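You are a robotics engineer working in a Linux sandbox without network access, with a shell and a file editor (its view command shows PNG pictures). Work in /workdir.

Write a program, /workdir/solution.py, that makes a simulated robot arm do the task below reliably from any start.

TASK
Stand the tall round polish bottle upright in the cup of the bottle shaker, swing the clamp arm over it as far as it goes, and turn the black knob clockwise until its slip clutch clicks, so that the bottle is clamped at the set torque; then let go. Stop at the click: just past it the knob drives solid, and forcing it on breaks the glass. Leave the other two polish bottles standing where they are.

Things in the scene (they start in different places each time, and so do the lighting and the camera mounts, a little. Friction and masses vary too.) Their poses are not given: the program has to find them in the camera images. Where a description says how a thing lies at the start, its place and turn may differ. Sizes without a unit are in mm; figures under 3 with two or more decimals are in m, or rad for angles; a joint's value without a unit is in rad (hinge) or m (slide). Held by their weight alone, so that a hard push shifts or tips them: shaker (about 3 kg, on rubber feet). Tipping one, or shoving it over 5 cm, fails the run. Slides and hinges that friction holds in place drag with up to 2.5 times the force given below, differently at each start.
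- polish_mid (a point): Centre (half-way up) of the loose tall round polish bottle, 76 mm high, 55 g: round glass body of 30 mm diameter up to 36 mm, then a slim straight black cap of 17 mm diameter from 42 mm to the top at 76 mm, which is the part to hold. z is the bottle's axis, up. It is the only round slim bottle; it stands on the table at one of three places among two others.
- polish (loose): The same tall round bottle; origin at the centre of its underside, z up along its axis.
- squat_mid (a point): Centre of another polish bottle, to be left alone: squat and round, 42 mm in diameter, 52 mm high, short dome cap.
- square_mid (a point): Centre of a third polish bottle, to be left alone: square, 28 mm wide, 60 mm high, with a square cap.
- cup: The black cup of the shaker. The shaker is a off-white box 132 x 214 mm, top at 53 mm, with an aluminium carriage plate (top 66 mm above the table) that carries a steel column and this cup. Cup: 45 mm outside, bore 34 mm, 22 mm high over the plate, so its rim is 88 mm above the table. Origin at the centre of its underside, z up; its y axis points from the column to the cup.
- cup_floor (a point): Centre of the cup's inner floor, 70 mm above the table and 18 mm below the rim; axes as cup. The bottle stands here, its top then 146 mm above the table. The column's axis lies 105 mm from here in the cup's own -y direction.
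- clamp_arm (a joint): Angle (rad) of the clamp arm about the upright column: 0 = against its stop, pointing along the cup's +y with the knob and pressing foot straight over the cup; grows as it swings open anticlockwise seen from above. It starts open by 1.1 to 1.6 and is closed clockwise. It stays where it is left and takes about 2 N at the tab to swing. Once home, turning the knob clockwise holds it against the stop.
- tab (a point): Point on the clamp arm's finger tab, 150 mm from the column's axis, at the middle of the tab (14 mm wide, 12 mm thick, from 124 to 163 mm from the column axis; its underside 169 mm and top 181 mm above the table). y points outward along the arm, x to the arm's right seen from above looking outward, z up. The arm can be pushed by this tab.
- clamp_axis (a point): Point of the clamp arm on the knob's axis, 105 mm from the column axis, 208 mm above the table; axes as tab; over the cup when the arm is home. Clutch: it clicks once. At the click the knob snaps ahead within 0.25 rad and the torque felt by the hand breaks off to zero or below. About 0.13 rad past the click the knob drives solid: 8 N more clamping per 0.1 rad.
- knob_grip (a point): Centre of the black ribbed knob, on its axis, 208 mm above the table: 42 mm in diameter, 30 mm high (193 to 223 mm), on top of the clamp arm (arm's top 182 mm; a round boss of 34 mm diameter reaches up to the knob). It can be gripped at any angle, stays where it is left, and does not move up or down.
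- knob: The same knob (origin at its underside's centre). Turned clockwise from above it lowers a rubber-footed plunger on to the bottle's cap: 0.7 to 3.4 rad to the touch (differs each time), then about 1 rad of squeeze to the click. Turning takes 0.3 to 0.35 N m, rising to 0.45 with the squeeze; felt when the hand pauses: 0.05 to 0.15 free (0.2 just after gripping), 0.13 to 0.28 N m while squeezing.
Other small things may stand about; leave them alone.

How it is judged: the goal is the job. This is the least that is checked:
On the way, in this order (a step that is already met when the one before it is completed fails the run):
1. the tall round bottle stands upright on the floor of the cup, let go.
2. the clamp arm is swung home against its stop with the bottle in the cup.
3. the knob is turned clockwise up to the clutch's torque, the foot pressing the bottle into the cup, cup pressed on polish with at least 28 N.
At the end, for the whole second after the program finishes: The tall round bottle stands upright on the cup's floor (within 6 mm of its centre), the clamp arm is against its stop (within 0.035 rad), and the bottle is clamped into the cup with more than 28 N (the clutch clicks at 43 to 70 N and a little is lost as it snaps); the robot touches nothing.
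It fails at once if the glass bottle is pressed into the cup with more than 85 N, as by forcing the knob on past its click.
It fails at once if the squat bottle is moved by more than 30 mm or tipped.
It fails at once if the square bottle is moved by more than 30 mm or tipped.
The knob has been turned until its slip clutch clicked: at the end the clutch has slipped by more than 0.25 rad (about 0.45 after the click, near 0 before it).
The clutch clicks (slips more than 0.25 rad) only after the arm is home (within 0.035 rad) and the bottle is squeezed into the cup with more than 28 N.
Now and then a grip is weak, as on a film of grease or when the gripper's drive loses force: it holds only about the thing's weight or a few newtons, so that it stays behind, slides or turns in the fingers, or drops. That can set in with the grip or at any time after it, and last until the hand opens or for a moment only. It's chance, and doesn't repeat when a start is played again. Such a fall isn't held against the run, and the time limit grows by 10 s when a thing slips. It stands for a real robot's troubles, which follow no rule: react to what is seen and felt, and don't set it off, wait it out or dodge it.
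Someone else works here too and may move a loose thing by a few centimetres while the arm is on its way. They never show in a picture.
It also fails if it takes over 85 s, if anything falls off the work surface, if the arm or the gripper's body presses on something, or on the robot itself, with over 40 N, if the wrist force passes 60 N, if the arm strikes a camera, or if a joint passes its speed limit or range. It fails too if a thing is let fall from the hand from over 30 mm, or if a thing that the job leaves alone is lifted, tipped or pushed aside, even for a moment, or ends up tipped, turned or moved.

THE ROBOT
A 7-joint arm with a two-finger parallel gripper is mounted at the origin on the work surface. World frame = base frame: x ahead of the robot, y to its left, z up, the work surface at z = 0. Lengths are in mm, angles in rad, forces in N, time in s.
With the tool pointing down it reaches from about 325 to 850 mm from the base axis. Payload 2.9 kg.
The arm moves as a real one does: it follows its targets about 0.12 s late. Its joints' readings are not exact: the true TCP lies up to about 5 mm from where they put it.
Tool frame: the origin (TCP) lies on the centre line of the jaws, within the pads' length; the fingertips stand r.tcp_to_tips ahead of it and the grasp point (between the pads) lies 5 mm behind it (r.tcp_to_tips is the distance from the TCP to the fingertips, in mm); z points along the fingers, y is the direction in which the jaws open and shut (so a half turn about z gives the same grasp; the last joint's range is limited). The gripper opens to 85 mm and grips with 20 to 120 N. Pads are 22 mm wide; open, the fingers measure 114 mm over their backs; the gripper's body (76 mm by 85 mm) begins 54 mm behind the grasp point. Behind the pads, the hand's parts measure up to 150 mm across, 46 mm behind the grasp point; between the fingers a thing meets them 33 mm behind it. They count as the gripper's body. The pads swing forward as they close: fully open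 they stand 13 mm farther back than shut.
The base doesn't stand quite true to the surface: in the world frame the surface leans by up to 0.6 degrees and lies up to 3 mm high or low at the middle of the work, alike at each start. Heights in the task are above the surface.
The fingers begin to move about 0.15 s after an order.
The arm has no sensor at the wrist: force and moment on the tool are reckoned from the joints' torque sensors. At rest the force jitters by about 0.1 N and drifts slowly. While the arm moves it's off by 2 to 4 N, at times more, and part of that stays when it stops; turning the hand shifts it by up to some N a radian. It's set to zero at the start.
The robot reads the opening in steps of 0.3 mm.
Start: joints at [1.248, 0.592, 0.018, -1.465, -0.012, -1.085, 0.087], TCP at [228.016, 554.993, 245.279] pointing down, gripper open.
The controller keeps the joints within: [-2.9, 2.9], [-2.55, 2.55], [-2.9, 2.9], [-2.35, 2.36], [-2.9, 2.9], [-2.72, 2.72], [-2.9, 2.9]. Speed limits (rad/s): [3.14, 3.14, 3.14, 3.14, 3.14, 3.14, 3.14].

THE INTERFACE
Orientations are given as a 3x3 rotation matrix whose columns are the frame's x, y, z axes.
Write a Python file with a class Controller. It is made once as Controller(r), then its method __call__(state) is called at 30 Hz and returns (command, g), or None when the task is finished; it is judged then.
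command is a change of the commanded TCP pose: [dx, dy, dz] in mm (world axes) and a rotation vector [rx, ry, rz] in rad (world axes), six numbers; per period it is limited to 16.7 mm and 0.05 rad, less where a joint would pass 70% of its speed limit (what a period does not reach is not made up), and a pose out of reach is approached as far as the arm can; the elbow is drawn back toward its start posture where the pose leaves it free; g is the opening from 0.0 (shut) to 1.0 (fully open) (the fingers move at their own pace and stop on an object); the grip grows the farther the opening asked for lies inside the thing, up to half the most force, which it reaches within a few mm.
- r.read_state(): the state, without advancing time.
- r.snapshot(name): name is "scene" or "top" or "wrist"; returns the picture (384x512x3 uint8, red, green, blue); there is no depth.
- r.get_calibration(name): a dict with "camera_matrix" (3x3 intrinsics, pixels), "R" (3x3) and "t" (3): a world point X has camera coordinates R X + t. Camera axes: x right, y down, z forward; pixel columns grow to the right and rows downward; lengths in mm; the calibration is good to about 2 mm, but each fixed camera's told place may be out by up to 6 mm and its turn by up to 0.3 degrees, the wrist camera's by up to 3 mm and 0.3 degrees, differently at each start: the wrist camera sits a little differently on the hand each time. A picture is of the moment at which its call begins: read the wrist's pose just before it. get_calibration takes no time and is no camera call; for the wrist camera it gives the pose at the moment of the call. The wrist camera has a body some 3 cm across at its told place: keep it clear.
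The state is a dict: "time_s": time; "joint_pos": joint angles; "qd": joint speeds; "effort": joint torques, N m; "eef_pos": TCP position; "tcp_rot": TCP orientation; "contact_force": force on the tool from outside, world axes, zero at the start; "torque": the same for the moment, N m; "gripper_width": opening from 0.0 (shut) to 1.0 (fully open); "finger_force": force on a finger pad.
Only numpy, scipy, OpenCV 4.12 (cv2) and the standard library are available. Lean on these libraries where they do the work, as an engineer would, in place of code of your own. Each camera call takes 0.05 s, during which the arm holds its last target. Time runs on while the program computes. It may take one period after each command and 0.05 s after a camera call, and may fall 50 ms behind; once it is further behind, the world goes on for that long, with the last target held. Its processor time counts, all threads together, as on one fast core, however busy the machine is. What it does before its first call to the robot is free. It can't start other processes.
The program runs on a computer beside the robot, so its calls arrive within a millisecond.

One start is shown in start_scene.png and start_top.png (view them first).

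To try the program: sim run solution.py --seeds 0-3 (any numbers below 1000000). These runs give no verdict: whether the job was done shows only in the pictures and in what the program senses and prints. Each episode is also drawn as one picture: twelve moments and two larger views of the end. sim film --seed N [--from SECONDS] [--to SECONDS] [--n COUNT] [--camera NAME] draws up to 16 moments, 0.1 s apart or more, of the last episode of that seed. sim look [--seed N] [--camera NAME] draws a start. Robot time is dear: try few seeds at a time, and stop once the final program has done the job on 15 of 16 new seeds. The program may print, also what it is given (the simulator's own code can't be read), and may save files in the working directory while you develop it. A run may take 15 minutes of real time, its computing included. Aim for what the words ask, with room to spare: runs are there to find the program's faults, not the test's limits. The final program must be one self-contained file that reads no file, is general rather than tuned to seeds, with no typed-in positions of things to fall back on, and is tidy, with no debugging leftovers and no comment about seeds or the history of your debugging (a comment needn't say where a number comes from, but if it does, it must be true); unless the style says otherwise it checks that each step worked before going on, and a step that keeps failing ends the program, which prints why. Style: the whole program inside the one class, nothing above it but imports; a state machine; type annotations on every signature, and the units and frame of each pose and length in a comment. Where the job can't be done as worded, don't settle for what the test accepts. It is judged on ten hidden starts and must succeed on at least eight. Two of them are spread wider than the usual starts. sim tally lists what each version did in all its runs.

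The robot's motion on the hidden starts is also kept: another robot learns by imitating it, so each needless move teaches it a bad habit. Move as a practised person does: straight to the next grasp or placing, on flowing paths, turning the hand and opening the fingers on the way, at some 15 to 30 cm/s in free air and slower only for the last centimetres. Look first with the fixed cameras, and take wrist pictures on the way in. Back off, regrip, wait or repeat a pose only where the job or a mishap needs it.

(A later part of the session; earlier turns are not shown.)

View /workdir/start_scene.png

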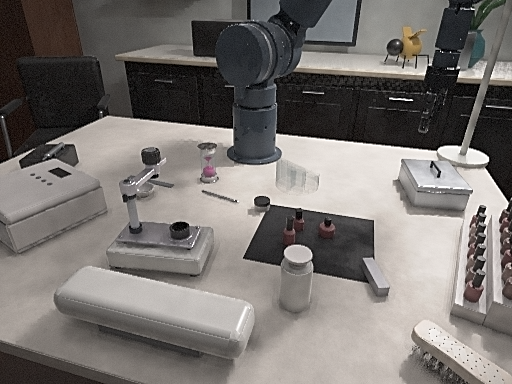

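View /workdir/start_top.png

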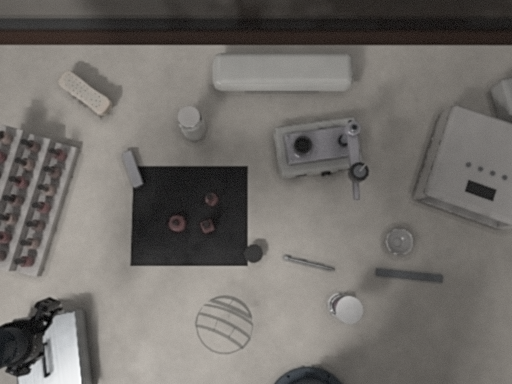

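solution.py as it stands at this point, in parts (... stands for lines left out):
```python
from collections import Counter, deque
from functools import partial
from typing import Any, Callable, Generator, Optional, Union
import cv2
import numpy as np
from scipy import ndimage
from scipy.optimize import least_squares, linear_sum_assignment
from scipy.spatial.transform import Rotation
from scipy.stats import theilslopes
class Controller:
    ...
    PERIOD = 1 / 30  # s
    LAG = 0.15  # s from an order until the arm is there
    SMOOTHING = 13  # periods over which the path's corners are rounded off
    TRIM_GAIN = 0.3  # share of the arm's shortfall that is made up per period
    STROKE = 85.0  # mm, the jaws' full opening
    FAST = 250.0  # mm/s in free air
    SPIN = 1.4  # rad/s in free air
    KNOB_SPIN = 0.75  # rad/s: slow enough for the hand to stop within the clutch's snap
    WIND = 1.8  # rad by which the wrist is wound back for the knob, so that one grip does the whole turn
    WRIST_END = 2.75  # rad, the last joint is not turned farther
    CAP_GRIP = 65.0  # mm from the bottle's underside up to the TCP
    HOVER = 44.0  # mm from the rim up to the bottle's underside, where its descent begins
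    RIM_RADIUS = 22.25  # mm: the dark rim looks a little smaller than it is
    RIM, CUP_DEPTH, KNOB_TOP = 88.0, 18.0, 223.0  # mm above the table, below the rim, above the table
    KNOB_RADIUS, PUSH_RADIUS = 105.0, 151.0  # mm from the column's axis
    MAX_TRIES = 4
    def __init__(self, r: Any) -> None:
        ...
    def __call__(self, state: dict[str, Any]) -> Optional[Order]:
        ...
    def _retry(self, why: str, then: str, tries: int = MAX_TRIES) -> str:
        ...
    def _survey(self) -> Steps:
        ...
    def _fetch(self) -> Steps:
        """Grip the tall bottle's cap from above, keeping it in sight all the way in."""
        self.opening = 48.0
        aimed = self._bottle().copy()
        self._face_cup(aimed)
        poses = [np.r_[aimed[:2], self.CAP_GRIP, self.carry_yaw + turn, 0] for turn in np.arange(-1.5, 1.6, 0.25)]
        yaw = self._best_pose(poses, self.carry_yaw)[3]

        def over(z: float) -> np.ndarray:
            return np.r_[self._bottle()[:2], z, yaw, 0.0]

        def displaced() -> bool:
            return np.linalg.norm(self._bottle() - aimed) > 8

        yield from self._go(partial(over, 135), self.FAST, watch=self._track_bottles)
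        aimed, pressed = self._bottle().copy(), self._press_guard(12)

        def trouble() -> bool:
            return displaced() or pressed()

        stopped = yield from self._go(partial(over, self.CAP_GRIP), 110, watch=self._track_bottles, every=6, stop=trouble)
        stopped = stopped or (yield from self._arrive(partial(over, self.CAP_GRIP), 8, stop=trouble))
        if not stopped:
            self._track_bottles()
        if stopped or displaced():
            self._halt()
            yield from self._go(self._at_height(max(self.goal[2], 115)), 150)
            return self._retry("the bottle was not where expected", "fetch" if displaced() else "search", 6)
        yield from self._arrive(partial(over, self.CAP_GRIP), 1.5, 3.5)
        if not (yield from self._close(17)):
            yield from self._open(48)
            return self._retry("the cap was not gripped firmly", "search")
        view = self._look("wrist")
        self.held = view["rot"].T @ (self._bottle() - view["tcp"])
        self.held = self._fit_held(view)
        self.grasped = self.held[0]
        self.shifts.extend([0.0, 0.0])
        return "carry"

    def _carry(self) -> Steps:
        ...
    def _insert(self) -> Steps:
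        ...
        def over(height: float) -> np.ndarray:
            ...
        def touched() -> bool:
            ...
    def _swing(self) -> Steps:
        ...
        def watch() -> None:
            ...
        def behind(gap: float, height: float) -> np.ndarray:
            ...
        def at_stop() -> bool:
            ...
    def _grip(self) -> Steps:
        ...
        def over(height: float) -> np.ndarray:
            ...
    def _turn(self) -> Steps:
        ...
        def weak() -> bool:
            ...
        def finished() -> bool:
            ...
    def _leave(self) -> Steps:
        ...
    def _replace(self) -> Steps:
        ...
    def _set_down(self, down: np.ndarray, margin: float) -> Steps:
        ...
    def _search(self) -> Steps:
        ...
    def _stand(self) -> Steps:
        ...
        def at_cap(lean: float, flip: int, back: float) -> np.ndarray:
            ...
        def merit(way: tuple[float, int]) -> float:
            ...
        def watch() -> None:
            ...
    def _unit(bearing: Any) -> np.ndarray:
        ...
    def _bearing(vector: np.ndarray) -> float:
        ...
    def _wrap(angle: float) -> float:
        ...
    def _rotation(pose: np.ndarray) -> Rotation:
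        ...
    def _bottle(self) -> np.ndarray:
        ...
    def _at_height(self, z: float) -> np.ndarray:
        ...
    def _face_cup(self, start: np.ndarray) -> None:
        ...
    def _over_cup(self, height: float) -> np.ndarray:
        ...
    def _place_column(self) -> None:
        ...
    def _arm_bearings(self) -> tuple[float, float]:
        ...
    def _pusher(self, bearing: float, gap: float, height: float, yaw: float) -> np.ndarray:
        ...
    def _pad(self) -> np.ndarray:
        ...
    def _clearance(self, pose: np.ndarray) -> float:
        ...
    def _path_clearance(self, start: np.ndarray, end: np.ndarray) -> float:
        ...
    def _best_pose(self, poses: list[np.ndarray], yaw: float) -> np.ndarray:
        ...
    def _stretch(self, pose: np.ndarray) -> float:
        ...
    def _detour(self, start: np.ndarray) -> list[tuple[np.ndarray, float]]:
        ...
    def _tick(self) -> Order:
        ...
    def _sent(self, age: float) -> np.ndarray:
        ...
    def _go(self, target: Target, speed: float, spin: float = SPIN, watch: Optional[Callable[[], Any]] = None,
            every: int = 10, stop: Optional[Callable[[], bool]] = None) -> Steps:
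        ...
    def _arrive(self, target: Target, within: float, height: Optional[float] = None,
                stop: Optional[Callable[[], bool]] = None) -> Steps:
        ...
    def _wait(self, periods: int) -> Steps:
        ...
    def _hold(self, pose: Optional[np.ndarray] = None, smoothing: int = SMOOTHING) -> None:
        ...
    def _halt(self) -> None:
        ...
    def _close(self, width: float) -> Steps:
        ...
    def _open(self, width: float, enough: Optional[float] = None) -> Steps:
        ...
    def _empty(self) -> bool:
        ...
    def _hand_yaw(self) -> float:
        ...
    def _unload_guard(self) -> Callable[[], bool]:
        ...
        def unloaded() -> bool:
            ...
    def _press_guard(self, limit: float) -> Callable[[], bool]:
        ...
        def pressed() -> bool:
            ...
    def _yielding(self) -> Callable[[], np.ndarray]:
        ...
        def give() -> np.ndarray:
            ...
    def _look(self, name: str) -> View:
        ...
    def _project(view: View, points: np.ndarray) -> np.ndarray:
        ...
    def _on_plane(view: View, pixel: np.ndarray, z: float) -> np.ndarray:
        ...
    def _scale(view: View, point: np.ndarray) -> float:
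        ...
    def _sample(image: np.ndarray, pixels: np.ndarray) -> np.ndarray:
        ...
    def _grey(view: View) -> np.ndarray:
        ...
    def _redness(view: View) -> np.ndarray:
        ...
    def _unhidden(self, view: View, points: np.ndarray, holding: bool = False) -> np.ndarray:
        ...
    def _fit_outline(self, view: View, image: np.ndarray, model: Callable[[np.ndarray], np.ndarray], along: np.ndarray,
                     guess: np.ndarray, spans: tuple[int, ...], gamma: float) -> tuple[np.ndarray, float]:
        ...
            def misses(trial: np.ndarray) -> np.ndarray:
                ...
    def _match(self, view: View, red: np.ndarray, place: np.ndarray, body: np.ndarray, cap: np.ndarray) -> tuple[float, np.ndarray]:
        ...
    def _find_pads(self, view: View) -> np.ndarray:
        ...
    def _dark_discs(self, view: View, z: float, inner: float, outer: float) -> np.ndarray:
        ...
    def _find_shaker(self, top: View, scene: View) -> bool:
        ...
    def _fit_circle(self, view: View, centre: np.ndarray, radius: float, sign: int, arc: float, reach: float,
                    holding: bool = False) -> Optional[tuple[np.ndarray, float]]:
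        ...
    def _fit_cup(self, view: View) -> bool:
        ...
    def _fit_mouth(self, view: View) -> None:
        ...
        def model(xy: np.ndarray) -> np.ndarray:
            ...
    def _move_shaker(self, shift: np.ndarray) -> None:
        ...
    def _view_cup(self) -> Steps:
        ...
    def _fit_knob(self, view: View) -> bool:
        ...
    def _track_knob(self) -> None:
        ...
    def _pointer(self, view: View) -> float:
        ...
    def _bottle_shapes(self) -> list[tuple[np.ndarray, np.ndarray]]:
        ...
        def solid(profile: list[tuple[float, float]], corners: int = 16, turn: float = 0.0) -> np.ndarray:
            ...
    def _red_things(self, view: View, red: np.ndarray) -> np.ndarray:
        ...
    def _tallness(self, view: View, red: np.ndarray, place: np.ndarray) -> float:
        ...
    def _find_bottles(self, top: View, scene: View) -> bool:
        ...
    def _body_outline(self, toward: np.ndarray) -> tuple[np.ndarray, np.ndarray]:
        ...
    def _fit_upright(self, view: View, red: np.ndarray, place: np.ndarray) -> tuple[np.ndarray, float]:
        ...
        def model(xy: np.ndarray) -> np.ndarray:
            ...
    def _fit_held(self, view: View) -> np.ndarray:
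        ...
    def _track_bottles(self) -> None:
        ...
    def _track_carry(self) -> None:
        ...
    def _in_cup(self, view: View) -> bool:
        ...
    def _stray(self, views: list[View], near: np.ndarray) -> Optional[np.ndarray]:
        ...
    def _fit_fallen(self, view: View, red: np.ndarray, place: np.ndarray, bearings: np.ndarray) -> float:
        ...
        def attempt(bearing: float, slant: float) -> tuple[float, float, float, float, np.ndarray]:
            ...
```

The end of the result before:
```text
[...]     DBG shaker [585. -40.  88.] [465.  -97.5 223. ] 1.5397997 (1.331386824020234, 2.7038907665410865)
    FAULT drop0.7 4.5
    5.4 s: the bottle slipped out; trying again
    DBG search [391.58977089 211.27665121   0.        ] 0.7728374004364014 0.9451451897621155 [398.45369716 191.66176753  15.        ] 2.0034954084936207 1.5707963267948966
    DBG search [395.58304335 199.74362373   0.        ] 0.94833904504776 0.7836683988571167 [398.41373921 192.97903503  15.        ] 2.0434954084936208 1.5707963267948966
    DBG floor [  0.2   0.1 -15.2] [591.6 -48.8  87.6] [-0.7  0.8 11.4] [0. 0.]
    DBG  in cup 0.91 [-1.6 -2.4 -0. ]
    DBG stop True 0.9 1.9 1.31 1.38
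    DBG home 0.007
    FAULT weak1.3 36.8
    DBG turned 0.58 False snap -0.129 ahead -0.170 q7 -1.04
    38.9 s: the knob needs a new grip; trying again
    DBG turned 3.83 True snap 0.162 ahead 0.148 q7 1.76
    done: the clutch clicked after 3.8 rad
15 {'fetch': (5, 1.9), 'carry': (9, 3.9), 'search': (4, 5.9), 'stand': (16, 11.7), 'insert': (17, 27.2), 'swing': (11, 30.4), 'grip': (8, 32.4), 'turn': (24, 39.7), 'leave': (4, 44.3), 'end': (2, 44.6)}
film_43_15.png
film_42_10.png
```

```bash
cd /workdir && sed -i 's/partial(over, self.CAP_GRIP), 1.5, 3.5)/partial(over, self.CAP_GRIP), 2.5, 3.5)/' solution.py && cp solution.py dev/dbg.py && sed -i '/DBG/d' solution.py && awk 'length>120{print FILENAME": "FNR": "length}' solution.py | wc -l; sed -n 1,480p solution.py
```

```bash
cd /workdir && awk 'length>120{print FNR": "$0}' solution.py; wc -l solution.py; python3 -m pyflakes solution.py 2>&1 | head
```

```text
32
from collections import Counter, deque
from functools import partial
from typing import Any, Callable, Generator, Optional, Union

import cv2
import numpy as np
from scipy import ndimage
from scipy.optimize import least_squares, linear_sum_assignment
from scipy.spatial.transform import Rotation
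from scipy.stats import theilslopes


class Controller:
    """Stands the tall polish bottle in the shaker's cup, swings the clamp arm home and turns the knob to its click.

    States: survey -> fetch -> carry -> insert -> swing -> grip -> turn -> leave. A lost bottle leads to search and,
    if it has fallen over, to stand. Each state is a generator that yields one order per period and returns the
    name of the next state.

    Lengths are in mm, angles in rad, forces in N and times in s, all in the world frame unless a comment says
    otherwise. A pose is the TCP's [x, y, z, yaw, tilt]: yaw is the bearing of the tool's x axis (the camera's
    side), tilt the lean about the jaws' axis, 0 with the tool pointing down. A bottle's place is the centre of
    its underside.
    """

    Order = tuple[np.ndarray, float]
    Steps = Generator[Order, None, Any]
    Target = Union[np.ndarray, Callable[[], np.ndarray]]  # a pose, or a function giving the latest one
    View = dict[str, Any]  # a picture, with the camera's and the hand's pose at that moment

    PERIOD = 1 / 30  # s
    LAG = 0.15  # s from an order until the arm is there
    SMOOTHING = 13  # periods over which the path's corners are rounded off
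    TRIM_GAIN = 0.3  # share of the arm's shortfall that is made up per period
    STROKE = 85.0  # mm, the jaws' full opening
    FAST = 250.0  # mm/s in free air
    SPIN = 1.4  # rad/s in free air
    KNOB_SPIN = 0.75  # rad/s: slow enough for the hand to stop within the clutch's snap
    WIND = 1.8  # rad by which the wrist is wound back for the knob, so that one grip does the whole turn
    WRIST_END = 2.75  # rad, the last joint is not turned farther
    CAP_GRIP = 65.0  # mm from the bottle's underside up to the TCP
    HOVER = 44.0  # mm from the rim up to the bottle's underside, where its descent begins
    RIM_RADIUS = 22.25  # mm: the dark rim looks a little smaller than it is
    RIM, CUP_DEPTH, KNOB_TOP = 88.0, 18.0, 223.0  # mm above the table, below the rim, above the table
    KNOB_RADIUS, PUSH_RADIUS = 105.0, 151.0  # mm from the column's axis
    MAX_TRIES = 4

    def __init__(self, r: Any) -> None:
        cv2.setNumThreads(1)
        self.r = r
        # World x, y (mm) of the 2.5 mm cells in which the shaker is sought.
        self.grid = np.stack(np.meshgrid(np.arange(300, 850, 2.5), np.arange(-400, 400, 2.5), indexing="ij"), -1)
        self.shapes = self._bottle_shapes()
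        self.state = r.read_state()

        self.goal = np.r_[self.state["eef_pos"], self._bearing(self.state["tcp_rot"][:, 0]), 0.0]  # pose, unsmoothed
        self.pose = self.goal.copy()  # pose, smoothed
        self._hold()
        self.sent_pos, self.sent_rot = self.goal[:3].copy(), self._rotation(self.goal)  # the commanded TCP
        self.history = deque([np.r_[self.state["time_s"], self.sent_pos]], 12)
        self.trim = np.zeros(3)  # mm added to the command against the joints' friction
        self.trim_gain: Union[float, np.ndarray] = self.TRIM_GAIN  # for all axes, or for each
        self.sinking = False  # whether the path last led downward
        self.give: Optional[Callable[[], np.ndarray]] = None  # mm by which the hand yields to the force on it
        self.opening = self.STROKE  # mm
        self.free_forces: list[np.ndarray] = []  # yaw and world force read while the hand was empty

        self.mount = np.zeros(3)  # mm, tool frame: where the pads are seen, less where they should be
        self.bottles = np.zeros((0, 3))  # places of the three bottles
        self.votes = np.zeros(0)  # for each bottle, the evidence that it is the tall one
        self.decoys = np.zeros((0, 3))  # places of the red things in the first pictures
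        self.lying = 0.0  # bearing of the fallen bottle's cap from its underside
        self.slant = 0.0  # its angle from upright
        self.axis = np.zeros(3)  # its direction toward the cap
        self.fallen = np.zeros(3)  # place of the fallen bottle
        self.held = np.zeros(3)  # mm, tool frame: the bottle's place in the hand
        self.grasped = 0.0  # mm: the x of that just after gripping
        self.shifts: deque[float] = deque(maxlen=2)  # mm by which that x had changed in the last two pictures
        self.cup = np.zeros(3)  # centre of the cup's rim
        self.cup_weight = np.diag([0, 0, 1 / 1.5 ** 2])  # 1 / mm^2: how sure that is; at first only the height is known
        self.carry_yaw = 0.0  # the hand's yaw over the cup
        self.knob = np.zeros(3)  # centre of the knob's top
        self.column = np.zeros(2)  # x, y of the column's axis
        self.cup_seen = self.knob_seen = False  # by the wrist camera
        self.placed = False  # whether the bottle has been seen standing in the cup
        self.turned = 0.0  # how far the knob has been turned

        self.failures: Counter[str] = Counter()
        self.states = {"survey": self._survey, "fetch": self._fetch, "carry": self._carry, "insert": self._insert,
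                       "swing": self._swing, "grip": self._grip, "turn": self._turn, "leave": self._leave,
                       "replace": self._replace, "search": self._search, "stand": self._stand}
        self.name = "survey"
        self.steps = self._survey()

    def __call__(self, state: dict[str, Any]) -> Optional[Order]:
        self.state = state
        while self.name != "end":
            try:
                return next(self.steps)
            except StopIteration as finished:
                self.name = finished.value
                if self.name != "end":
                    self.steps = self.states[self.name]()
        return None

    def _retry(self, why: str, then: str, tries: int = MAX_TRIES) -> str:
        """Name of the state that follows a failed check: `then`, or the end if this keeps happening."""
        self.failures[why] += 1
        spent = self.failures[why] >= tries
        print(f"{self.state['time_s']:.1f} s: {why}; {'giving up' if spent else 'trying again'}")
        return "end" if spent else then

    # ---------------------------------------------------------------- states

    def _survey(self) -> Steps:
        """Find the things with the fixed cameras, and true up the wrist camera on the open pads."""
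        yield self._tick()
        top, scene = self._look("top"), self._look("scene")
        self.mount = np.zeros(3)
        self.mount = self._find_pads(self._look("wrist"))
        if not self._find_bottles(top, scene):
            return self._retry("the three bottles were not found", "survey")
        if not self._find_shaker(top, scene):
            return self._retry("the shaker was not found", "survey")
        return "fetch"

    def _fetch(self) -> Steps:
        """Grip the tall bottle's cap from above, keeping it in sight all the way in."""
        self.opening = 48.0
        aimed = self._bottle().copy()
        self._face_cup(aimed)
        poses = [np.r_[aimed[:2], self.CAP_GRIP, self.carry_yaw + turn, 0] for turn in np.arange(-1.5, 1.6, 0.25)]
        yaw = self._best_pose(poses, self.carry_yaw)[3]

        def over(z: float) -> np.ndarray:
            return np.r_[self._bottle()[:2], z, yaw, 0.0]

        def displaced() -> bool:
            return np.linalg.norm(self._bottle() - aimed) > 8

        yield from self._go(partial(over, 135), self.FAST, watch=self._track_bottles)
        aimed, pressed = self._bottle().copy(), self._press_guard(12)

        def trouble() -> bool:
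            return displaced() or pressed()

        stopped = yield from self._go(partial(over, self.CAP_GRIP), 110, watch=self._track_bottles, every=6, stop=trouble)
        stopped = stopped or (yield from self._arrive(partial(over, self.CAP_GRIP), 8, stop=trouble))
        if not stopped:
            self._track_bottles()
        if stopped or displaced():
            self._halt()
            yield from self._go(self._at_height(max(self.goal[2], 115)), 150)
            return self._retry("the bottle was not where expected", "fetch" if displaced() else "search", 6)
        yield from self._arrive(partial(over, self.CAP_GRIP), 2.5, 3.5)
        if not (yield from self._close(17)):
            yield from self._open(48)
            return self._retry("the cap was not gripped firmly", "search")
        view = self._look("wrist")
        self.held = view["rot"].T @ (self._bottle() - view["tcp"])
        self.held = self._fit_held(view)
        self.grasped = self.held[0]
        self.shifts.extend([0.0, 0.0])
        return "carry"

    def _carry(self) -> Steps:
        """Lift the bottle and bring it over the cup, watching both."""
        lifted = self._at_height(self.CAP_GRIP + 85)
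        for target, speed in [(lifted, 200), *self._detour(lifted), (partial(self._over_cup, self.HOVER), self.FAST)]:
            if (yield from self._go(target, speed, watch=self._track_carry, every=5, stop=self._empty)):
                return self._retry("the bottle slipped out", "search")
        if (yield from self._go(partial(self._over_cup, 28), 70, watch=self._track_carry, every=3, stop=self._empty)):
            return self._retry("the bottle slipped out", "search")
        if not self.cup_seen:
            yield from self._view_cup()
        return "insert" if self.cup_seen else self._retry("the cup was not seen from close by", "end", 1)

    def _insert(self) -> Steps:
        """Lower the bottle by feel to the cup's floor and let go; if it meets the rim, try again a little to one side.

        The descent is steady and starts high, because the hand strays by some mm wherever a joint stops or reverses.
        """
        offsets = np.stack(np.meshgrid(*[np.arange(-6, 6.1, 0.25)] * 2), -1)  # mm, world x and y, from the cup as seen
        belief = (1 + (offsets ** 2).sum(-1) / 4) ** -2.0  # that the bore is there
        aside = np.zeros(2)

        def over(height: float) -> np.ndarray:
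            return self._over_cup(height) + np.r_[aside, 0, 0, 0]

        def touched() -> bool:
            return pressed() or self._empty()

        for attempt in range(8):
            if max(self.shifts) < -3 or min(self.shifts) > 6:  # sliding down by 3 mm looks like -1 mm
                return self._retry("the bottle has shifted in the fingers", "replace")
            self.trim_gain, pressed = self.TRIM_GAIN * np.array([1, 1, 0]), self._press_guard(8)
            stopped = yield from self._go(partial(over, 14), 55, watch=self._track_carry, every=7, stop=touched)
            self.trim_gain = self.trim_gain / 2
            stopped = stopped or (yield from self._go(partial(over, 4), 17, stop=touched))
            free, pressed = self.state["contact_force"], self._press_guard(5)
            stopped = stopped or (yield from self._go(partial(over, -self.CUP_DEPTH - 14), 17, stop=touched))
            self.trim_gain = self.TRIM_GAIN
            self._halt()
            if self._empty() or not stopped:
                yield from self._open(48)
                return self._retry("the bottle slipped out", "search")
            underside = self.state["eef_pos"] + self.state["tcp_rot"] @ self.held - self.cup
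            if underside[2] < min(-13 + 2 * attempt, -9):  # in a weak grip, the rim can push the bottle 10 mm into the hand
                yield from self._open(48, 28)
                return "swing"

            # The bore is not within its 2 mm of play from here, and more likely lies the way the rim pushes.
            print(f"{self.state['time_s']:.1f} s: the bottle touched the rim")
            ways, push = offsets - underside[:2], (self.state["contact_force"] - free)[:2]
            apart = np.linalg.norm(ways, axis=2) + 1e-6
            belief *= np.clip(apart - 1.3, 0.03, 1) * np.exp(ways @ push / apart / max(np.linalg.norm(push), 3))
            aside[:] = offsets.reshape(-1, 2)[ndimage.gaussian_filter(belief, 4).argmax()]
            clear = over(self.HOVER)
            yield from self._go(self._at_height(clear[2]), 120)
            yield from self._arrive(clear, 12)
        return self._retry("the bottle does not go into the cup", "end", 1)

    def _swing(self) -> Steps:
        """Push the tab round with the back of one open finger until the pad feels the stop."""
        home = self._arm_bearings()[0]
        yaw = float(np.clip(self._bearing(self.cup) + self.WIND, home, home + 0.6))

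        def watch() -> None:
            view = self._look("wrist")
            self.placed = self.placed or self._in_cup(view)
            if self._fit_knob(view) and not self.failures["the clamp arm is not home"]:
                self._place_column()

        def behind(gap: float, height: float) -> np.ndarray:
            return self._pusher(self._arm_bearings()[1], gap, height, yaw)

        yield from self._go(np.r_[self.goal[:2], self.knob[2] + 17, self.goal[3] + 0.3 * (yaw - self.goal[3]), 0], self.FAST)
        self.opening = self.STROKE
        yield from self._go(partial(behind, 16, 22), self.FAST, watch=watch, every=7)
        if not self.placed:
            return self._retry("the bottle is not seen standing in the cup", "search")
        pressed = self._press_guard(12)
        if (yield from self._go(partial(behind, 12, -51), 160, watch=watch, every=6, stop=pressed)):
            self._halt()
            return self._retry("the finger met something beside the tab", "swing")

        home, start = self._arm_bearings()
        drags: deque[float] = deque(maxlen=12)

        def at_stop() -> bool:
            force = self.state["finger_force"]  # the mean of both pads: half the push
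            if force > 0.3:
                drags.append(force)
            near = abs(self._wrap(self._bearing(self._pad() - self.column) - home)) < 0.22
            return force > 6 or (near and len(drags) > 5 and force > np.median(drags) + 0.8)

        legs = [(self._pusher(start, 0, -51, yaw), 70)]
        legs += [(self._pusher(a, 0, -51, yaw), 170) for a in np.arange(start - 0.11, home + 0.15, -0.11)]
        legs += [(self._pusher(home + 0.045, 0, -51, yaw), 60), (self._pusher(home - 0.09, 0, -51, yaw), 13)]
        stopped = False
        for target, speed in legs:
            stopped = stopped or (yield from self._go(target, speed, stop=at_stop))
        self._halt()
        self.goal[:2] += 1.5 * self._unit(home + np.pi / 2)
        self._hold()
        self.knob[:2], self.knob_seen = self.cup[:2], False
        yield from self._go(self.goal + np.r_[8 * self._unit(home + np.pi / 2), 6, 0, 0], 120)
        return "grip" if stopped else self._retry("the clamp arm's stop was not felt", "grip")

    def _grip(self) -> Steps:
        """Hop over the knob with the wrist wound back, check that the arm is home, and centre the jaws on the knob."""
        yaw = max(self._bearing(self.cup) + self.WIND, self.goal[3])

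        def over(height: float) -> np.ndarray:
            return np.r_[self.knob + [0, 0, height], yaw, 0.0]

        yield from self._go(self._at_height(self.knob[2] + 20), 200)
        yield from self._go(partial(over, 22), 160, watch=self._track_knob, every=7)
        yield from self._arrive(partial(over, 22), 25)
        self._track_knob()
        if not self.knob_seen:
            yield from self._arrive(partial(over, 22), 4)
            self._track_knob()
        if not self.knob_seen:
            return self._retry("the knob was not seen over the cup", "grip")
        home, now = self._arm_bearings()
        if now - home > 0.07:
            return self._retry("the clamp arm is not home", "swing")
        self.opening = 62.0
        yield from self._go(partial(over, -13), 90)
        yield from self._arrive(partial(over, -13), 12)
        self._track_knob()
        yield from self._arrive(partial(over, -13), 0.8, 3.5)
        return "turn"

    def _turn(self) -> Steps:
        """Turn the knob until its torque breaks off, and let go. The knob's pointer tells a click from a slipping grip."""
        self.give, self.trim_gain = self._yielding(), 0.12
        firm = yield from self._close(42)
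        gripped, start = self._pointer(self._look("wrist")), self._hand_yaw()
        unloaded = self._unload_guard()

        def weak() -> bool:
            return self.state["finger_force"] < 15

        def finished() -> bool:
            return unloaded() or weak()

        broke_off = False
        if firm:
            self._hold(smoothing=5)
            end = self.goal - [0, 0, 0, self.WRIST_END - self.state["joint_pos"][6], 0]
            broke_off = (yield from self._go(end, self.FAST, self.KNOB_SPIN, stop=finished)) and not weak()
            self._hold(self.pose)
            yield self._tick()
        stopped = self._pointer(self._look("wrist"))
        yield from self._open(62, 50)
        self.give, self.trim_gain = None, self.TRIM_GAIN
        released = self._pointer(self._look("wrist"))

        # Once let go, the knob springs ahead of the hand if the clutch has clicked, and back if it has not.
        snap = self._wrap(stopped - released)
        ahead = self._wrap(gripped - released + 2.5) - 2.5  # in a slipping grip it may have stayed far behind
        self.turned += start - self._hand_yaw() + ahead
        if firm and self.turned > 0.9 and (snap > 0.05 or ahead > (-0.02 if broke_off else 0.05)):
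            return "leave"
        if self.turned > 5.5:
            return self._retry("the clutch does not click", "end", 1)
        yaw = max(self.goal[3], self._bearing(self.cup) + self.WIND - self.turned)
        centred = np.r_[self.knob - [0, 0, 13], yaw, 0.0]
        yield from self._go(centred, 60)
        yield from self._arrive(centred, 0.8, 3.5)
        return self._retry("the knob needs a new grip", "turn", 6)

    def _leave(self) -> Steps:
        """Lift the open hand clear of the knob."""
        clear = self._at_height(self.knob[2] + 45)
        yield from self._go(clear, 160)
        yield from self._arrive(clear, 3)
        print(f"done: the clutch clicked after {self.turned:.1f} rad")
        return "end"

    def _replace(self) -> Steps:
        """Take the bottle back to where it stood, for a new grip."""
        poses = [np.r_[self._bottle(), self.goal[3] + turn, 0] for turn in np.arange(-1.5, 1.6, 0.25)]
        for pose in poses:
            pose[:3] -= self._rotation(pose).apply(self.held)
        down = self._best_pose(poses, self.goal[3])
        yield from self._go(self._at_height(self.goal[2] + 15), 150, stop=self._empty)
        yield from self._go(np.r_[down[:2], self.goal[2], down[3:]], self.FAST, stop=self._empty)
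        yield from self._set_down(down, np.clip(8 - 3.3 * min(self.shifts), 8, 36))
        return "search"

    def _set_down(self, down: np.ndarray, margin: float) -> Steps:
        """Lower the bottle to pose `down`, the last `margin` mm by feel, and let go."""
        if not (yield from self._go(down + [0, 0, margin, 0, 0], 110, stop=self._empty)):
            yield from self._arrive(down + [0, 0, margin, 0, 0], 8, stop=self._empty)
            self.trim_gain = 0.0
            yield from self._go(down - [0, 0, 15, 0, 0], 9, stop=self._press_guard(4))
            self.trim_gain = self.TRIM_GAIN
        self._halt()
        yield from self._open(48)

    def _search(self) -> Steps:
        """Find the bottle again after a mishap, and see whether it is in the cup, aslant in it, standing or lying."""
        self.opening = max(self.opening, 48.0)
        self._hold(self.pose)
        last = self.state["eef_pos"].copy()
        above = np.r_[self.goal[:2], max(self.goal[2], 150), self.goal[3], 0]
        yield from self._go(above, 200)
        yield from self._arrive(above, 5)
        place = self._stray([self._look(name) for name in ("wrist", "scene", "top")], last)
        for _ in range(8):
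            if place is None:
                break
            above = np.r_[place[:2], max(150, place[2] + 125), self.goal[3], 0]
            if self._path_clearance(self.goal, above) < 15:
                above[2] = self.KNOB_TOP + 30
                yield from self._go(self._at_height(above[2]), 200)
            if np.linalg.norm(above[:3] - self.goal[:3]) > 30:
                yield from self._go(above, self.FAST)
                yield from self._arrive(above, 5)
            else:
                yield from self._wait(5)
            view = self._look("wrist")
            before, place = place, self._stray([view], place)
            if place is None or np.linalg.norm(place - before) > 2:
                continue
            if place[2] > 0 and self._in_cup(view):
                self.placed = True
                return "swing"
            red = self._redness(view)
            upright = self._match(view, red, place, *self.shapes[0])[0] if place[2] == 0 else 0.0
            fallen = self._fit_fallen(view, red, place, np.arange(0, 2 * np.pi, np.pi / 8))
            if max(upright, fallen) < 0.8:
                break
            if fallen > upright:
                return "stand"
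            self._bottle()[:] = place
            return "fetch"
        return self._retry("the bottle is not seen at rest", "search")

    def _stand(self) -> Steps:
        """Take the fallen bottle by its cap with the hand aslant, and stand it up where it first stood."""
        self.opening = 40.0

        def at_cap(lean: float, flip: int, back: float) -> np.ndarray:
            yaw = self.lying + np.pi * (flip > 0)
            yaw = self._bearing(self.fallen) + self._wrap(yaw - self._bearing(self.fallen))
            pose = np.r_[self.fallen + 62 * self.axis + [0, 0, 6], yaw, -flip * lean]
            pose[:3] -= back * self._rotation(pose).as_matrix()[:, 2]
            return pose

        def merit(way: tuple[float, int]) -> float:
            pose = at_cap(*way, 0)
            room = self._path_clearance(at_cap(*way, 60), pose)
            wound = max(abs(pose[3] - self._bearing(self.fallen)) - 2.0, 0)
            return min(room, 15) + 10 * way[0] + way[1] - 40 * wound - 20 * self._stretch(pose)

        def watch() -> None:
            view = self._look("wrist")
            place = self._stray([view], self.fallen + 20 * self.axis)
            if place is not None and self._unhidden(view, place + self.shapes[0][0]).mean() > 0.9:
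                self._fit_fallen(view, self._redness(view), place, np.array([self.lying]))

        leans = np.maximum(self.slant - np.radians([45, 60, 75]), 0)
        lean, flip = max([(lean, flip) for lean in leans for flip in (1, -1)], key=merit)
        if self._path_clearance(at_cap(lean, flip, 60), at_cap(lean, flip, 0)) < 0:
            return self._retry("the fallen bottle lies too close to other things", "end", 1)
        yield from self._go(np.r_[at_cap(lean, flip, 60)[:2], self.goal[2], at_cap(lean, flip, 60)[3:]], self.FAST, 1.0)
        yield from self._go(partial(at_cap, lean, flip, 50), 160)
        yield from self._arrive(partial(at_cap, lean, flip, 50), 6)
        watch()
        pressed = self._press_guard(10)
        yield from self._go(partial(at_cap, lean, flip, 8), 70, stop=pressed)
        if (yield from self._go(partial(at_cap, lean, flip, 0), 20, stop=pressed)):
            self._halt()
        else:
            yield from self._arrive(partial(at_cap, lean, flip, 0), 1.5, 3, stop=pressed)
        if not (yield from self._close(17)):
            yield from self._open(40)
            return self._retry("the fallen bottle was not gripped", "search")

        self.held = self.state["tcp_rot"].T @ (self.fallen - self.state["eef_pos"]) * [1, 0, 1]
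        ways = [np.r_[self._bottle(), yaw, flip * (self.slant - lean)]
                for yaw in self._bearing(self._bottle()) + np.arange(-2.0, 2.1, 0.25)]
        for pose in ways:
            pose[:3] -= self._rotation(pose).apply(self.held)
        down = self._best_pose(ways, self.goal[3])
        lifted = self._at_height(self.goal[2] + 100)
        for target, speed in ((lifted, 150), (np.r_[down[:2], max(lifted[2], down[2] + 75), down[3:]], 200)):
            if (yield from self._go(target, speed, 0.9, stop=self._empty)):
                return self._retry("the bottle slipped out", "search")
        yield from self._set_down(down, 12)
        yield from self._go(self.goal + np.r_[-35 * self.state["tcp_rot"][:, 2] + [0, 0, 25], 0, 0], 120)
        yield from self._go(np.r_[self._bottle()[:2], 150, self.goal[3], 0], 200, 1.0)
        yield from self._wait(self.SMOOTHING)
        return "search"

    # ---------------------------------------------------------------- geometry

    @staticmethod
    def _unit(bearing: Any) -> np.ndarray:
        return np.stack([np.cos(bearing), np.sin(bearing)], -1)

    @staticmethod
    def _bearing(vector: np.ndarray) -> float:
        return float(np.arctan2(vector[1], vector[0]))

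    @staticmethod
    def _wrap(angle: float) -> float:
        return (angle + np.pi) % (2 * np.pi) - np.pi

    @staticmethod
    def _rotation(pose: np.ndarray) -> Rotation:
        return Rotation.from_euler("ZYX", [pose[3], pose[4], np.pi])

    def _bottle(self) -> np.ndarray:
        """Place of the tall bottle on the table."""
        return self.bottles[self.votes.argmax()]
```

```text
147:         stopped = yield from self._go(partial(over, self.CAP_GRIP), 110, watch=self._track_bottles, every=6, stop=trouble)
208:             if underside[2] < min(-13 + 2 * attempt, -9):  # in a weak grip, the rim can push the bottle 10 mm into the hand
237:         yield from self._go(np.r_[self.goal[:2], self.knob[2] + 17, self.goal[3] + 0.3 * (yaw - self.goal[3]), 0], self.FAST)
297:         """Turn the knob until its torque breaks off, and let go. The knob's pointer tells a click from a slipping grip."""
487:         """Choose the carrying yaw so that, coming from `start`, the cup shows beside the bottle in the wrist picture."""
508:         """Pose with one open pad `gap` mm behind the tab of an arm at `bearing`, the TCP `height` mm over the knob's top."""
510:         pad_depth = 11 * abs(behind @ self._unit(yaw)) + 6 * abs(behind @ across)  # mm from the pad's centre to its corner
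525:         things = [(*self.knob[:2], 21, 223), (*(self.column + 150 * arm), 15, 181), (*self.column, 20, 195), (*self.cup[:2], 23, 88)]
544:         """How far (0 to 1) the tool points away from the base. That straightens the wrist, whose joints must then race."""
594:         """Run the goal straight to `target` at `speed` (mm/s) and `spin` (rad/s), calling `watch` every so many periods.
613:         """Let the arm catch up until it is `within` mm of `target` sideways and `height` mm (by default the same) in z."""
623:             if max(np.linalg.norm(miss[:2]), np.linalg.norm(miss[:2] + drift)) < within and abs(miss[2]) < (height or within) \
635:         """Drop the rest of the path and stay at `pose`, by default the goal. New paths are smoothed over so many periods."""
762:             solids.append([(x, side * (half + y), tips + z) for x in (-10, 10) for y, z in ((0, 0), (8, 0), (0, -38), (12, -38))])
795:             fit = least_squares(misses, np.r_[values], loss="cauchy", f_scale=0.6, x_scale="jac", max_nfev=12, ftol=1e-3)
799:     def _match(self, view: View, red: np.ndarray, place: np.ndarray, body: np.ndarray, cap: np.ndarray) -> tuple[float, np.ndarray]:
811:         scores = cv2.matchTemplate(cv2.resize(patch, None, fx=zoom, fy=zoom), cv2.GaussianBlur(model, (0, 0), 1.1 * zoom),
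819:         """Where the open pads are seen, less where they should be (mm, tool frame): the wrist camera's mounting error."""
824:         place, share = self._fit_outline(view, self._grey(view), partial(np.add, points), along, view["tcp"], (9, 5, 3), 1.8)
844:             found.append((self.grid[peaks], (np.minimum(from_above, from_aside) + 0.2 * (from_above + from_aside))[peaks]))
857:         """Centre of a level circle within `reach` mm of `centre`, from the `arc` of it that is farthest from the camera.
896:         """Update the half-hidden cup's x and y from its bore and rim. Pictures from farther off are smeared by the motion."""
898:         outer = ring[ring[:, :2] @ self._unit(self._bearing(view["eye"] - self.cup)) < 0.45]  # not against the cup's own wall
906:         found, share = self._fit_outline(view, self._grey(view), model, np.cross(ways[seen], [0, 0, 1]), self.cup[:2], (4, 2, 1), 1.5)
952:         """Corners (mm, from the bottle's place) of body and cap: the tall bottle, the squat one, the square one at six turns."""
959:                 *[(solid([(19, 0), (19, 31)], 4, turn), solid([(10, 32), (10, 60)], 4, turn)) for turn in np.arange(6) * np.pi / 12]]
982:         scores = np.array([[self._match(top, top_red, place, *shape)[0] for shape in self.shapes[:2]] for place in things])
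998:         angles = self._bearing(toward) + np.r_[np.linspace(-half, half, 24), shoulder, -shoulder, [half] * 8, [-half] * 8]
1018:         """Place (mm, tool frame) of the held bottle, taking its distance from the hand as known; the pads centre it in y."""
1040:         """Near the cup, see from a wrist picture where it is, and whether the bottle has slid or turned in the fingers."""
1088:         strips = np.array([[(0, y, z) for z in range(28, 53, 4)] for y in (0, -14, 14)])  # mm from the middle: the cap, and beside it
1094:             dark = np.clip(np.minimum(left, right) - cap, 0, 0.4).mean()  # the red body alone looks much the same end for end
1105 solution.py
```

```bash
cd /workdir && python3 - <<'E'
s=open('solution.py').read()
def rep(a,b):
    global s
    assert s.count(a)==1,(s.count(a),a);s=s.replace(a,b)
rep('''A lost bottle leads to search and,
    if it has fallen over, to stand. Each state is a generator that yields one order per period and returns the
    name of the next state.''','''A bottle that has shifted in the
    fingers leads to replace, a lost one to search and, if it has fallen over, to stand. Each state is a generator
    that yields one order per period and returns the name of the next state.''')
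rep('''        self._hold()
        self.sent_pos''','''        self.trail: deque[np.ndarray] = deque()  # the latest goals
        self.window = np.zeros(0)  # the weights that smooth them
        self._hold()
        self.sent_pos''')
rep('''self.sent_pos]], 12)''','''self.sent_pos]], 12)  # time and commanded x, y, z''')
rep('''                return "stand"''','''                return self._retry("the bottle has fallen over", "stand")''')
rep('''        stopped = yield from self._go(partial(over, self.CAP_GRIP), 110, watch=self._track_bottles, every=6, stop=trouble)
        stopped = stopped or (yield from self._arrive(partial(over, self.CAP_GRIP), 8, stop=trouble))''','''        at_cap = partial(over, self.CAP_GRIP)
        stopped = yield from self._go(at_cap, 110, watch=self._track_bottles, every=6, stop=trouble)
        stopped = stopped or (yield from self._arrive(at_cap, 8, stop=trouble))''')
rep('self._arrive(partial(over, self.CAP_GRIP), 2.5','self._arrive(at_cap, 2.5')
rep('''            if underside[2] < min(-13 + 2 * attempt, -9):  # in a weak grip, the rim can push the bottle 10 mm into the hand
''','''            if underside[2] < min(-13 + 2 * attempt, -9):  # the rim can push a weakly held bottle 10 mm up
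''')
rep('''        yield from self._go(np.r_[self.goal[:2], self.knob[2] + 17, self.goal[3] + 0.3 * (yaw - self.goal[3]), 0], self.FAST)
''','''        risen = np.r_[self.goal[:2], self.knob[2] + 17, self.goal[3] + 0.3 * (yaw - self.goal[3]), 0]
        yield from self._go(risen, self.FAST)
''')
rep("and let go. The knob's pointer tells a click from a slipping grip.","and let go. Its pointer tells a click from a slipping grip.")
rep("Choose the carrying yaw so that, coming from `start`, the cup shows beside the bottle in the wrist picture.","Choose the carrying yaw so that, coming from `start`, the wrist camera sees the cup beside the bottle.")
rep("Pose with one open pad `gap` mm behind the tab of an arm at `bearing`, the TCP `height` mm over the knob's top.","Pose `height` mm over the knob's top, with one open pad `gap` mm behind the tab of an arm at `bearing`.")
rep("  # mm from the pad's centre to its corner","  # mm, its centre to its corner")
rep('''(*(self.column + 150 * arm), 15, 181), (*self.column, 20, 195), (*self.cup[:2], 23, 88)]''','''(*(self.column + 150 * arm), 15, 181),
                  (*self.column, 20, 195), (*self.cup[:2], 23, 88)]''')
rep("How far (0 to 1) the tool points away from the base. That straightens the wrist, whose joints must then race.","How far (0 to 1) the tool points away from the base, which straightens the wrist until its joints race.")
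rep("Run the goal straight to `target` at `speed` (mm/s) and `spin` (rad/s), calling `watch` every so many periods.","Run the goal straight to `target` at `speed` (mm/s) and `spin` (rad/s), calling `watch` `every` n periods.")
rep("Let the arm catch up until it is `within` mm of `target` sideways and `height` mm (by default the same) in z.","Let the arm catch up until it is `within` mm of `target` sideways and `height` mm (or the same) in z.")
rep('''            if max(np.linalg.norm(miss[:2]), np.linalg.norm(miss[:2] + drift)) < within and abs(miss[2]) < (height or within) \\
                    and not askew and (count or within > 2):''','''            centred = max(np.linalg.norm(miss[:2]), np.linalg.norm(miss[:2] + drift)) < within
            if centred and abs(miss[2]) < (height or within) and not askew and (count or within > 3):''')
rep("Drop the rest of the path and stay at `pose`, by default the goal. New paths are smoothed over so many periods.","Drop the rest of the path and stay at `pose` or the goal. New paths are smoothed over `smoothing` periods.")
rep('''tips + z) for x in (-10, 10) for y, z''','''tips + z) for x in (-10, 10)
                           for y, z''')
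rep('''least_squares(misses, np.r_[values], loss''','''least_squares(misses, values, loss''')
rep('''place: np.ndarray, body: np.ndarray, cap: np.ndarray) -> tuple''','''place: np.ndarray, body: np.ndarray,
               cap: np.ndarray) -> tuple''')
rep('''        scores = cv2.matchTemplate(cv2.resize(patch, None, fx=zoom, fy=zoom), cv2.GaussianBlur(model, (0, 0), 1.1 * zoom),
                                   cv2.TM''','''        scores = cv2.matchTemplate(cv2.resize(patch, None, fx=zoom, fy=zoom),
                                   cv2.GaussianBlur(model, (0, 0), 1.1 * zoom), cv2.TM''')
rep("Where the open pads are seen, less where they should be (mm, tool frame): the wrist camera's mounting error.","The wrist camera's mounting error (mm, tool frame): where the open pads are seen, less where they are.")
rep('''        place, share = self._fit_outline(view, self._grey(view), partial(np.add, points), along, view["tcp"]''','''        model = partial(np.add, points)
        place, share = self._fit_outline(view, self._grey(view), model, along, view["tcp"]''')
rep('''            found.append((self.grid[peaks], (np.minimum(from_above, from_aside) + 0.2 * (from_above + from_aside))[peaks]))''','''            agreed = np.minimum(from_above, from_aside) + 0.2 * (from_above + from_aside)
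            found.append((self.grid[peaks], agreed[peaks]))''')
rep("from the `arc` of it that is farthest from the camera.","from its `arc` farthest from the camera.")
rep("Update the half-hidden cup's x and y from its bore and rim. Pictures from farther off are smeared by the motion.","Update the half-hidden cup's x and y from its bore and rim; the earlier pictures are smeared by speed.")
rep('''        outer = ring[ring[:, :2] @ self._unit(self._bearing(view["eye"] - self.cup)) < 0.45]  # not against the cup's own wall
''','''        toward = self._unit(self._bearing(view["eye"] - self.cup))
        outer = ring[ring[:, :2] @ toward < 0.45]  # the rest of the rim is seen against the cup's own wall
''')
rep('''        found, share = self._fit_outline(view, self._grey(view), model, np.cross(ways[seen], [0, 0, 1]), self''','''        along = np.cross(ways[seen], [0, 0, 1])
        found, share = self._fit_outline(view, self._grey(view), model, along, self''')
rep("Corners (mm, from the bottle's place) of body and cap: the tall bottle, the squat one, the square one at six turns.","Corners (mm, from its place) of body and cap of the tall, the squat and, at six turns, the square bottle.")
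rep('''4, turn)) for turn in np''','''4, turn))
                  for turn in np''')
rep('''for shape in self.shapes[:2]] for place in things])''','''for shape in self.shapes[:2]]
                           for place in things])''')
rep('''        angles = self._bearing(toward) + np.r_[np.linspace(-half, half, 24), shoulder, -shoulder, [half] * 8, [-half] * 8]
''','''        angles = np.r_[np.linspace(-half, half, 24), shoulder, -shoulder, [half] * 8, [-half] * 8]
        angles += self._bearing(toward)
''')
rep("Place (mm, tool frame) of the held bottle, taking its distance from the hand as known; the pads centre it in y.","Place (mm, tool frame) of the held bottle, taking its z as known; the pads centre it in y.")
rep("Near the cup, see from a wrist picture where it is, and whether the bottle has slid or turned in the fingers.","Near the cup, see from a wrist picture where it is, and whether the bottle has moved in the fingers.")
rep('''        strips = np.array([[(0, y, z) for z in range(28, 53, 4)] for y in (0, -14, 14)])  # mm from the middle: the cap, and beside it
''','''        # Points (mm, bottle's frame, from the body's middle) along the cap and on either side of it.
        strips = np.array([[(0, y, z) for z in range(28, 53, 4)] for y in (0, -14, 14)])
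''')
rep("  # the red body alone looks much the same end for end","  # the body alone looks alike end for end")
rep('''    KNOB_RADIUS, PUSH_RADIUS = 105.0, 151.0  # mm from the column's axis''','''    KNOB_RADIUS, PUSH_RADIUS = 105.0, 151.0  # mm from the column's axis to the knob's, and to the pushing pad''')
rep("Push the tab round with the back of one open finger until the pad feels the stop.","Push the tab round with one pad of the open hand until the pad feels the stop.")
open('solution.py','w').write(s)
import ast
t=ast.parse(s)
for n in ast.walk(t):
    if isinstance(n,ast.FunctionDef):
        if n.returns is None or any(a.annotation is None and a.arg!='self' for a in n.args.args): print('ann',n.name)
    if isinstance(n,ast.Lambda): print('lambda')
import re
for n in t.body[-1].body:
    if isinstance(n,ast.FunctionDef) and len(re.findall(r'\b'+n.name+r'\b',s))<2: print('unused',n.name)
E
awk 'length>120{print FNR": "$0}' solution.py; sed -n '/def _pusher/,/def _pad(/p;/def _tick/,/def _go/p' solution.py; sim run solution.py --seeds 100-103
```

```text
unused __init__
unused __call__
    def _pusher(self, bearing: float, gap: float, height: float, yaw: float) -> np.ndarray:
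        """Pose `height` mm over the knob's top, with one open pad `gap` mm behind the tab of an arm at `bearing`."""
        behind, across = self._unit(bearing + np.pi / 2), self._unit(yaw + np.pi / 2)
        pad_depth = 11 * abs(behind @ self._unit(yaw)) + 6 * abs(behind @ across)  # mm, its centre to its corner
        pad = self.column + self.PUSH_RADIUS * self._unit(bearing) + (7 + pad_depth + gap) * behind
        return np.r_[pad + 47 * across, self.knob[2] + height, yaw, 0.0]

    def _pad(self) -> np.ndarray:
    def _tick(self) -> Order:
        """The next order: the smoothed goal, plus a trim for what the arm falls short of its earlier orders."""
        self.trail.append(self.goal.copy())
        pose = self.window @ np.array(self.trail)
        if abs(pose[2] - self.pose[2]) > 0.05:
            self.sinking = pose[2] < self.pose[2]
        still = abs(pose - self.pose)[3:].max() < 1e-3
        self.pose = pose
        due = self._sent(self.LAG)
        calm = 1 / (1 + (np.linalg.norm(self.sent_pos - due) / 8) ** 2)
        shortfall = np.clip(due - self.state["eef_pos"] + (self.give() if self.give else 0), -15, 15)
        self.trim += np.clip(self.trim_gain * calm * (shortfall - self.trim), -0.6, 0.6)

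        shift = self.pose[:3] + self.trim - self.sent_pos
        if self.sinking and not self.give and 0 < shift[2] < 3:
            shift[2] = 0.0  # backing up in a descent would make the joints stick twice
        shift *= 16.0 / max(np.linalg.norm(shift), 16.0)
        if still and not self.give:  # take up what the joints' speed limits have swallowed of earlier turns
            askew = self.sent_rot * Rotation.from_matrix(self.state["tcp_rot"]).inv()
            self.sent_rot = askew ** (-0.1 * max(1 - 0.012 / max(askew.magnitude(), 1e-9), 0)) * self.sent_rot
        turn = (self._rotation(self.pose) * self.sent_rot.inv()).as_rotvec()
        turn *= 0.049 / max(np.linalg.norm(turn), 0.049)
        self.sent_pos = self.sent_pos + shift
        self.sent_rot = Rotation.from_rotvec(turn) * self.sent_rot
        self.history.append(np.r_[self.state["time_s"], self.sent_pos])
        if self.state["finger_force"] < 0.1 and abs(self.pose[4]) < 0.05:
            self.free_forces.append(np.r_[self._hand_yaw(), self.state["contact_force"]])
        return np.r_[shift, turn], self.opening / self.STROKE

    def _sent(self, age: float) -> np.ndarray:
        """The TCP position that was commanded `age` s ago."""
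        past = np.array(self.history)
        return np.array([np.interp(self.state["time_s"] - age, past[:, 0], past[:, axis]) for axis in (1, 2, 3)])

    def _go(self, target: Target, speed: float, spin: float = SPIN, watch: Optional[Callable[[], Any]] = None,
seed 100: ran (29.47 s, 0.12 s of it while the program computed)
  peaks (forces smoothed over 0.04 s; joint_speed as a share of its limit): {'wrist_N': 19.91, 'joint_speed': 0.43}
  printed:
    5.0 s: the bottle slipped out; trying again
    11.1 s: the bottle touched the rim
    done: the clutch clicked after 2.6 rad
seed 101: ran (38.59 s, 0.12 s of it while the program computed)
  peaks (forces smoothed over 0.04 s; joint_speed as a share of its limit): {'wrist_N': 15.81, 'joint_speed': 0.48}
  printed:
    7.9 s: the bottle touched the rim
    10.6 s: the bottle touched the rim
    13.4 s: the bottle touched the rim
    16.2 s: the bottle touched the rim
    19.0 s: the bottle touched the rim
    21.8 s: the bottle touched the rim
    done: the clutch clicked after 1.7 rad
seed 102: ran (27.62 s, 0.09 s of it while the program computed)
  peaks (forces smoothed over 0.04 s; joint_speed as a share of its limit): {'wrist_N': 18.11, 'joint_speed': 0.14}; upsets: ['polish was moved 26 mm at 1.4 s']
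  printed:
    8.6 s: the bottle touched the rim
    11.2 s: the bottle touched the rim
    13.6 s: the bottle touched the rim
    16.0 s: the bottle touched the rim
    18.5 s: the bottle touched the rim
    20.9 s: the bottle touched the rim
    23.3 s: the bottle touched the rim
    25.7 s: the bottle touched the rim
    26.3 s: the bottle does not go into the cup; giving up
seed 103: ran (24.36 s, 0.07 s of it while the program computed)
  peaks (forces smoothed over 0.04 s; joint_speed as a share of its limit): {'wrist_N': 18.05, 'joint_speed': 0.39}; upsets: ['polish was moved 18 mm at 1.7 s']
  printed:
    done: the clutch clicked after 4.0 rad
seed 100 drawn, picture: /workdir/pics/film_47_100.png
seed 101 drawn, picture: /workdir/pics/film_47_101.png
seed 102 drawn, picture: /workdir/pics/film_47_102.png
seed 103 drawn, picture: /workdir/pics/film_47_103.png
4 run
```

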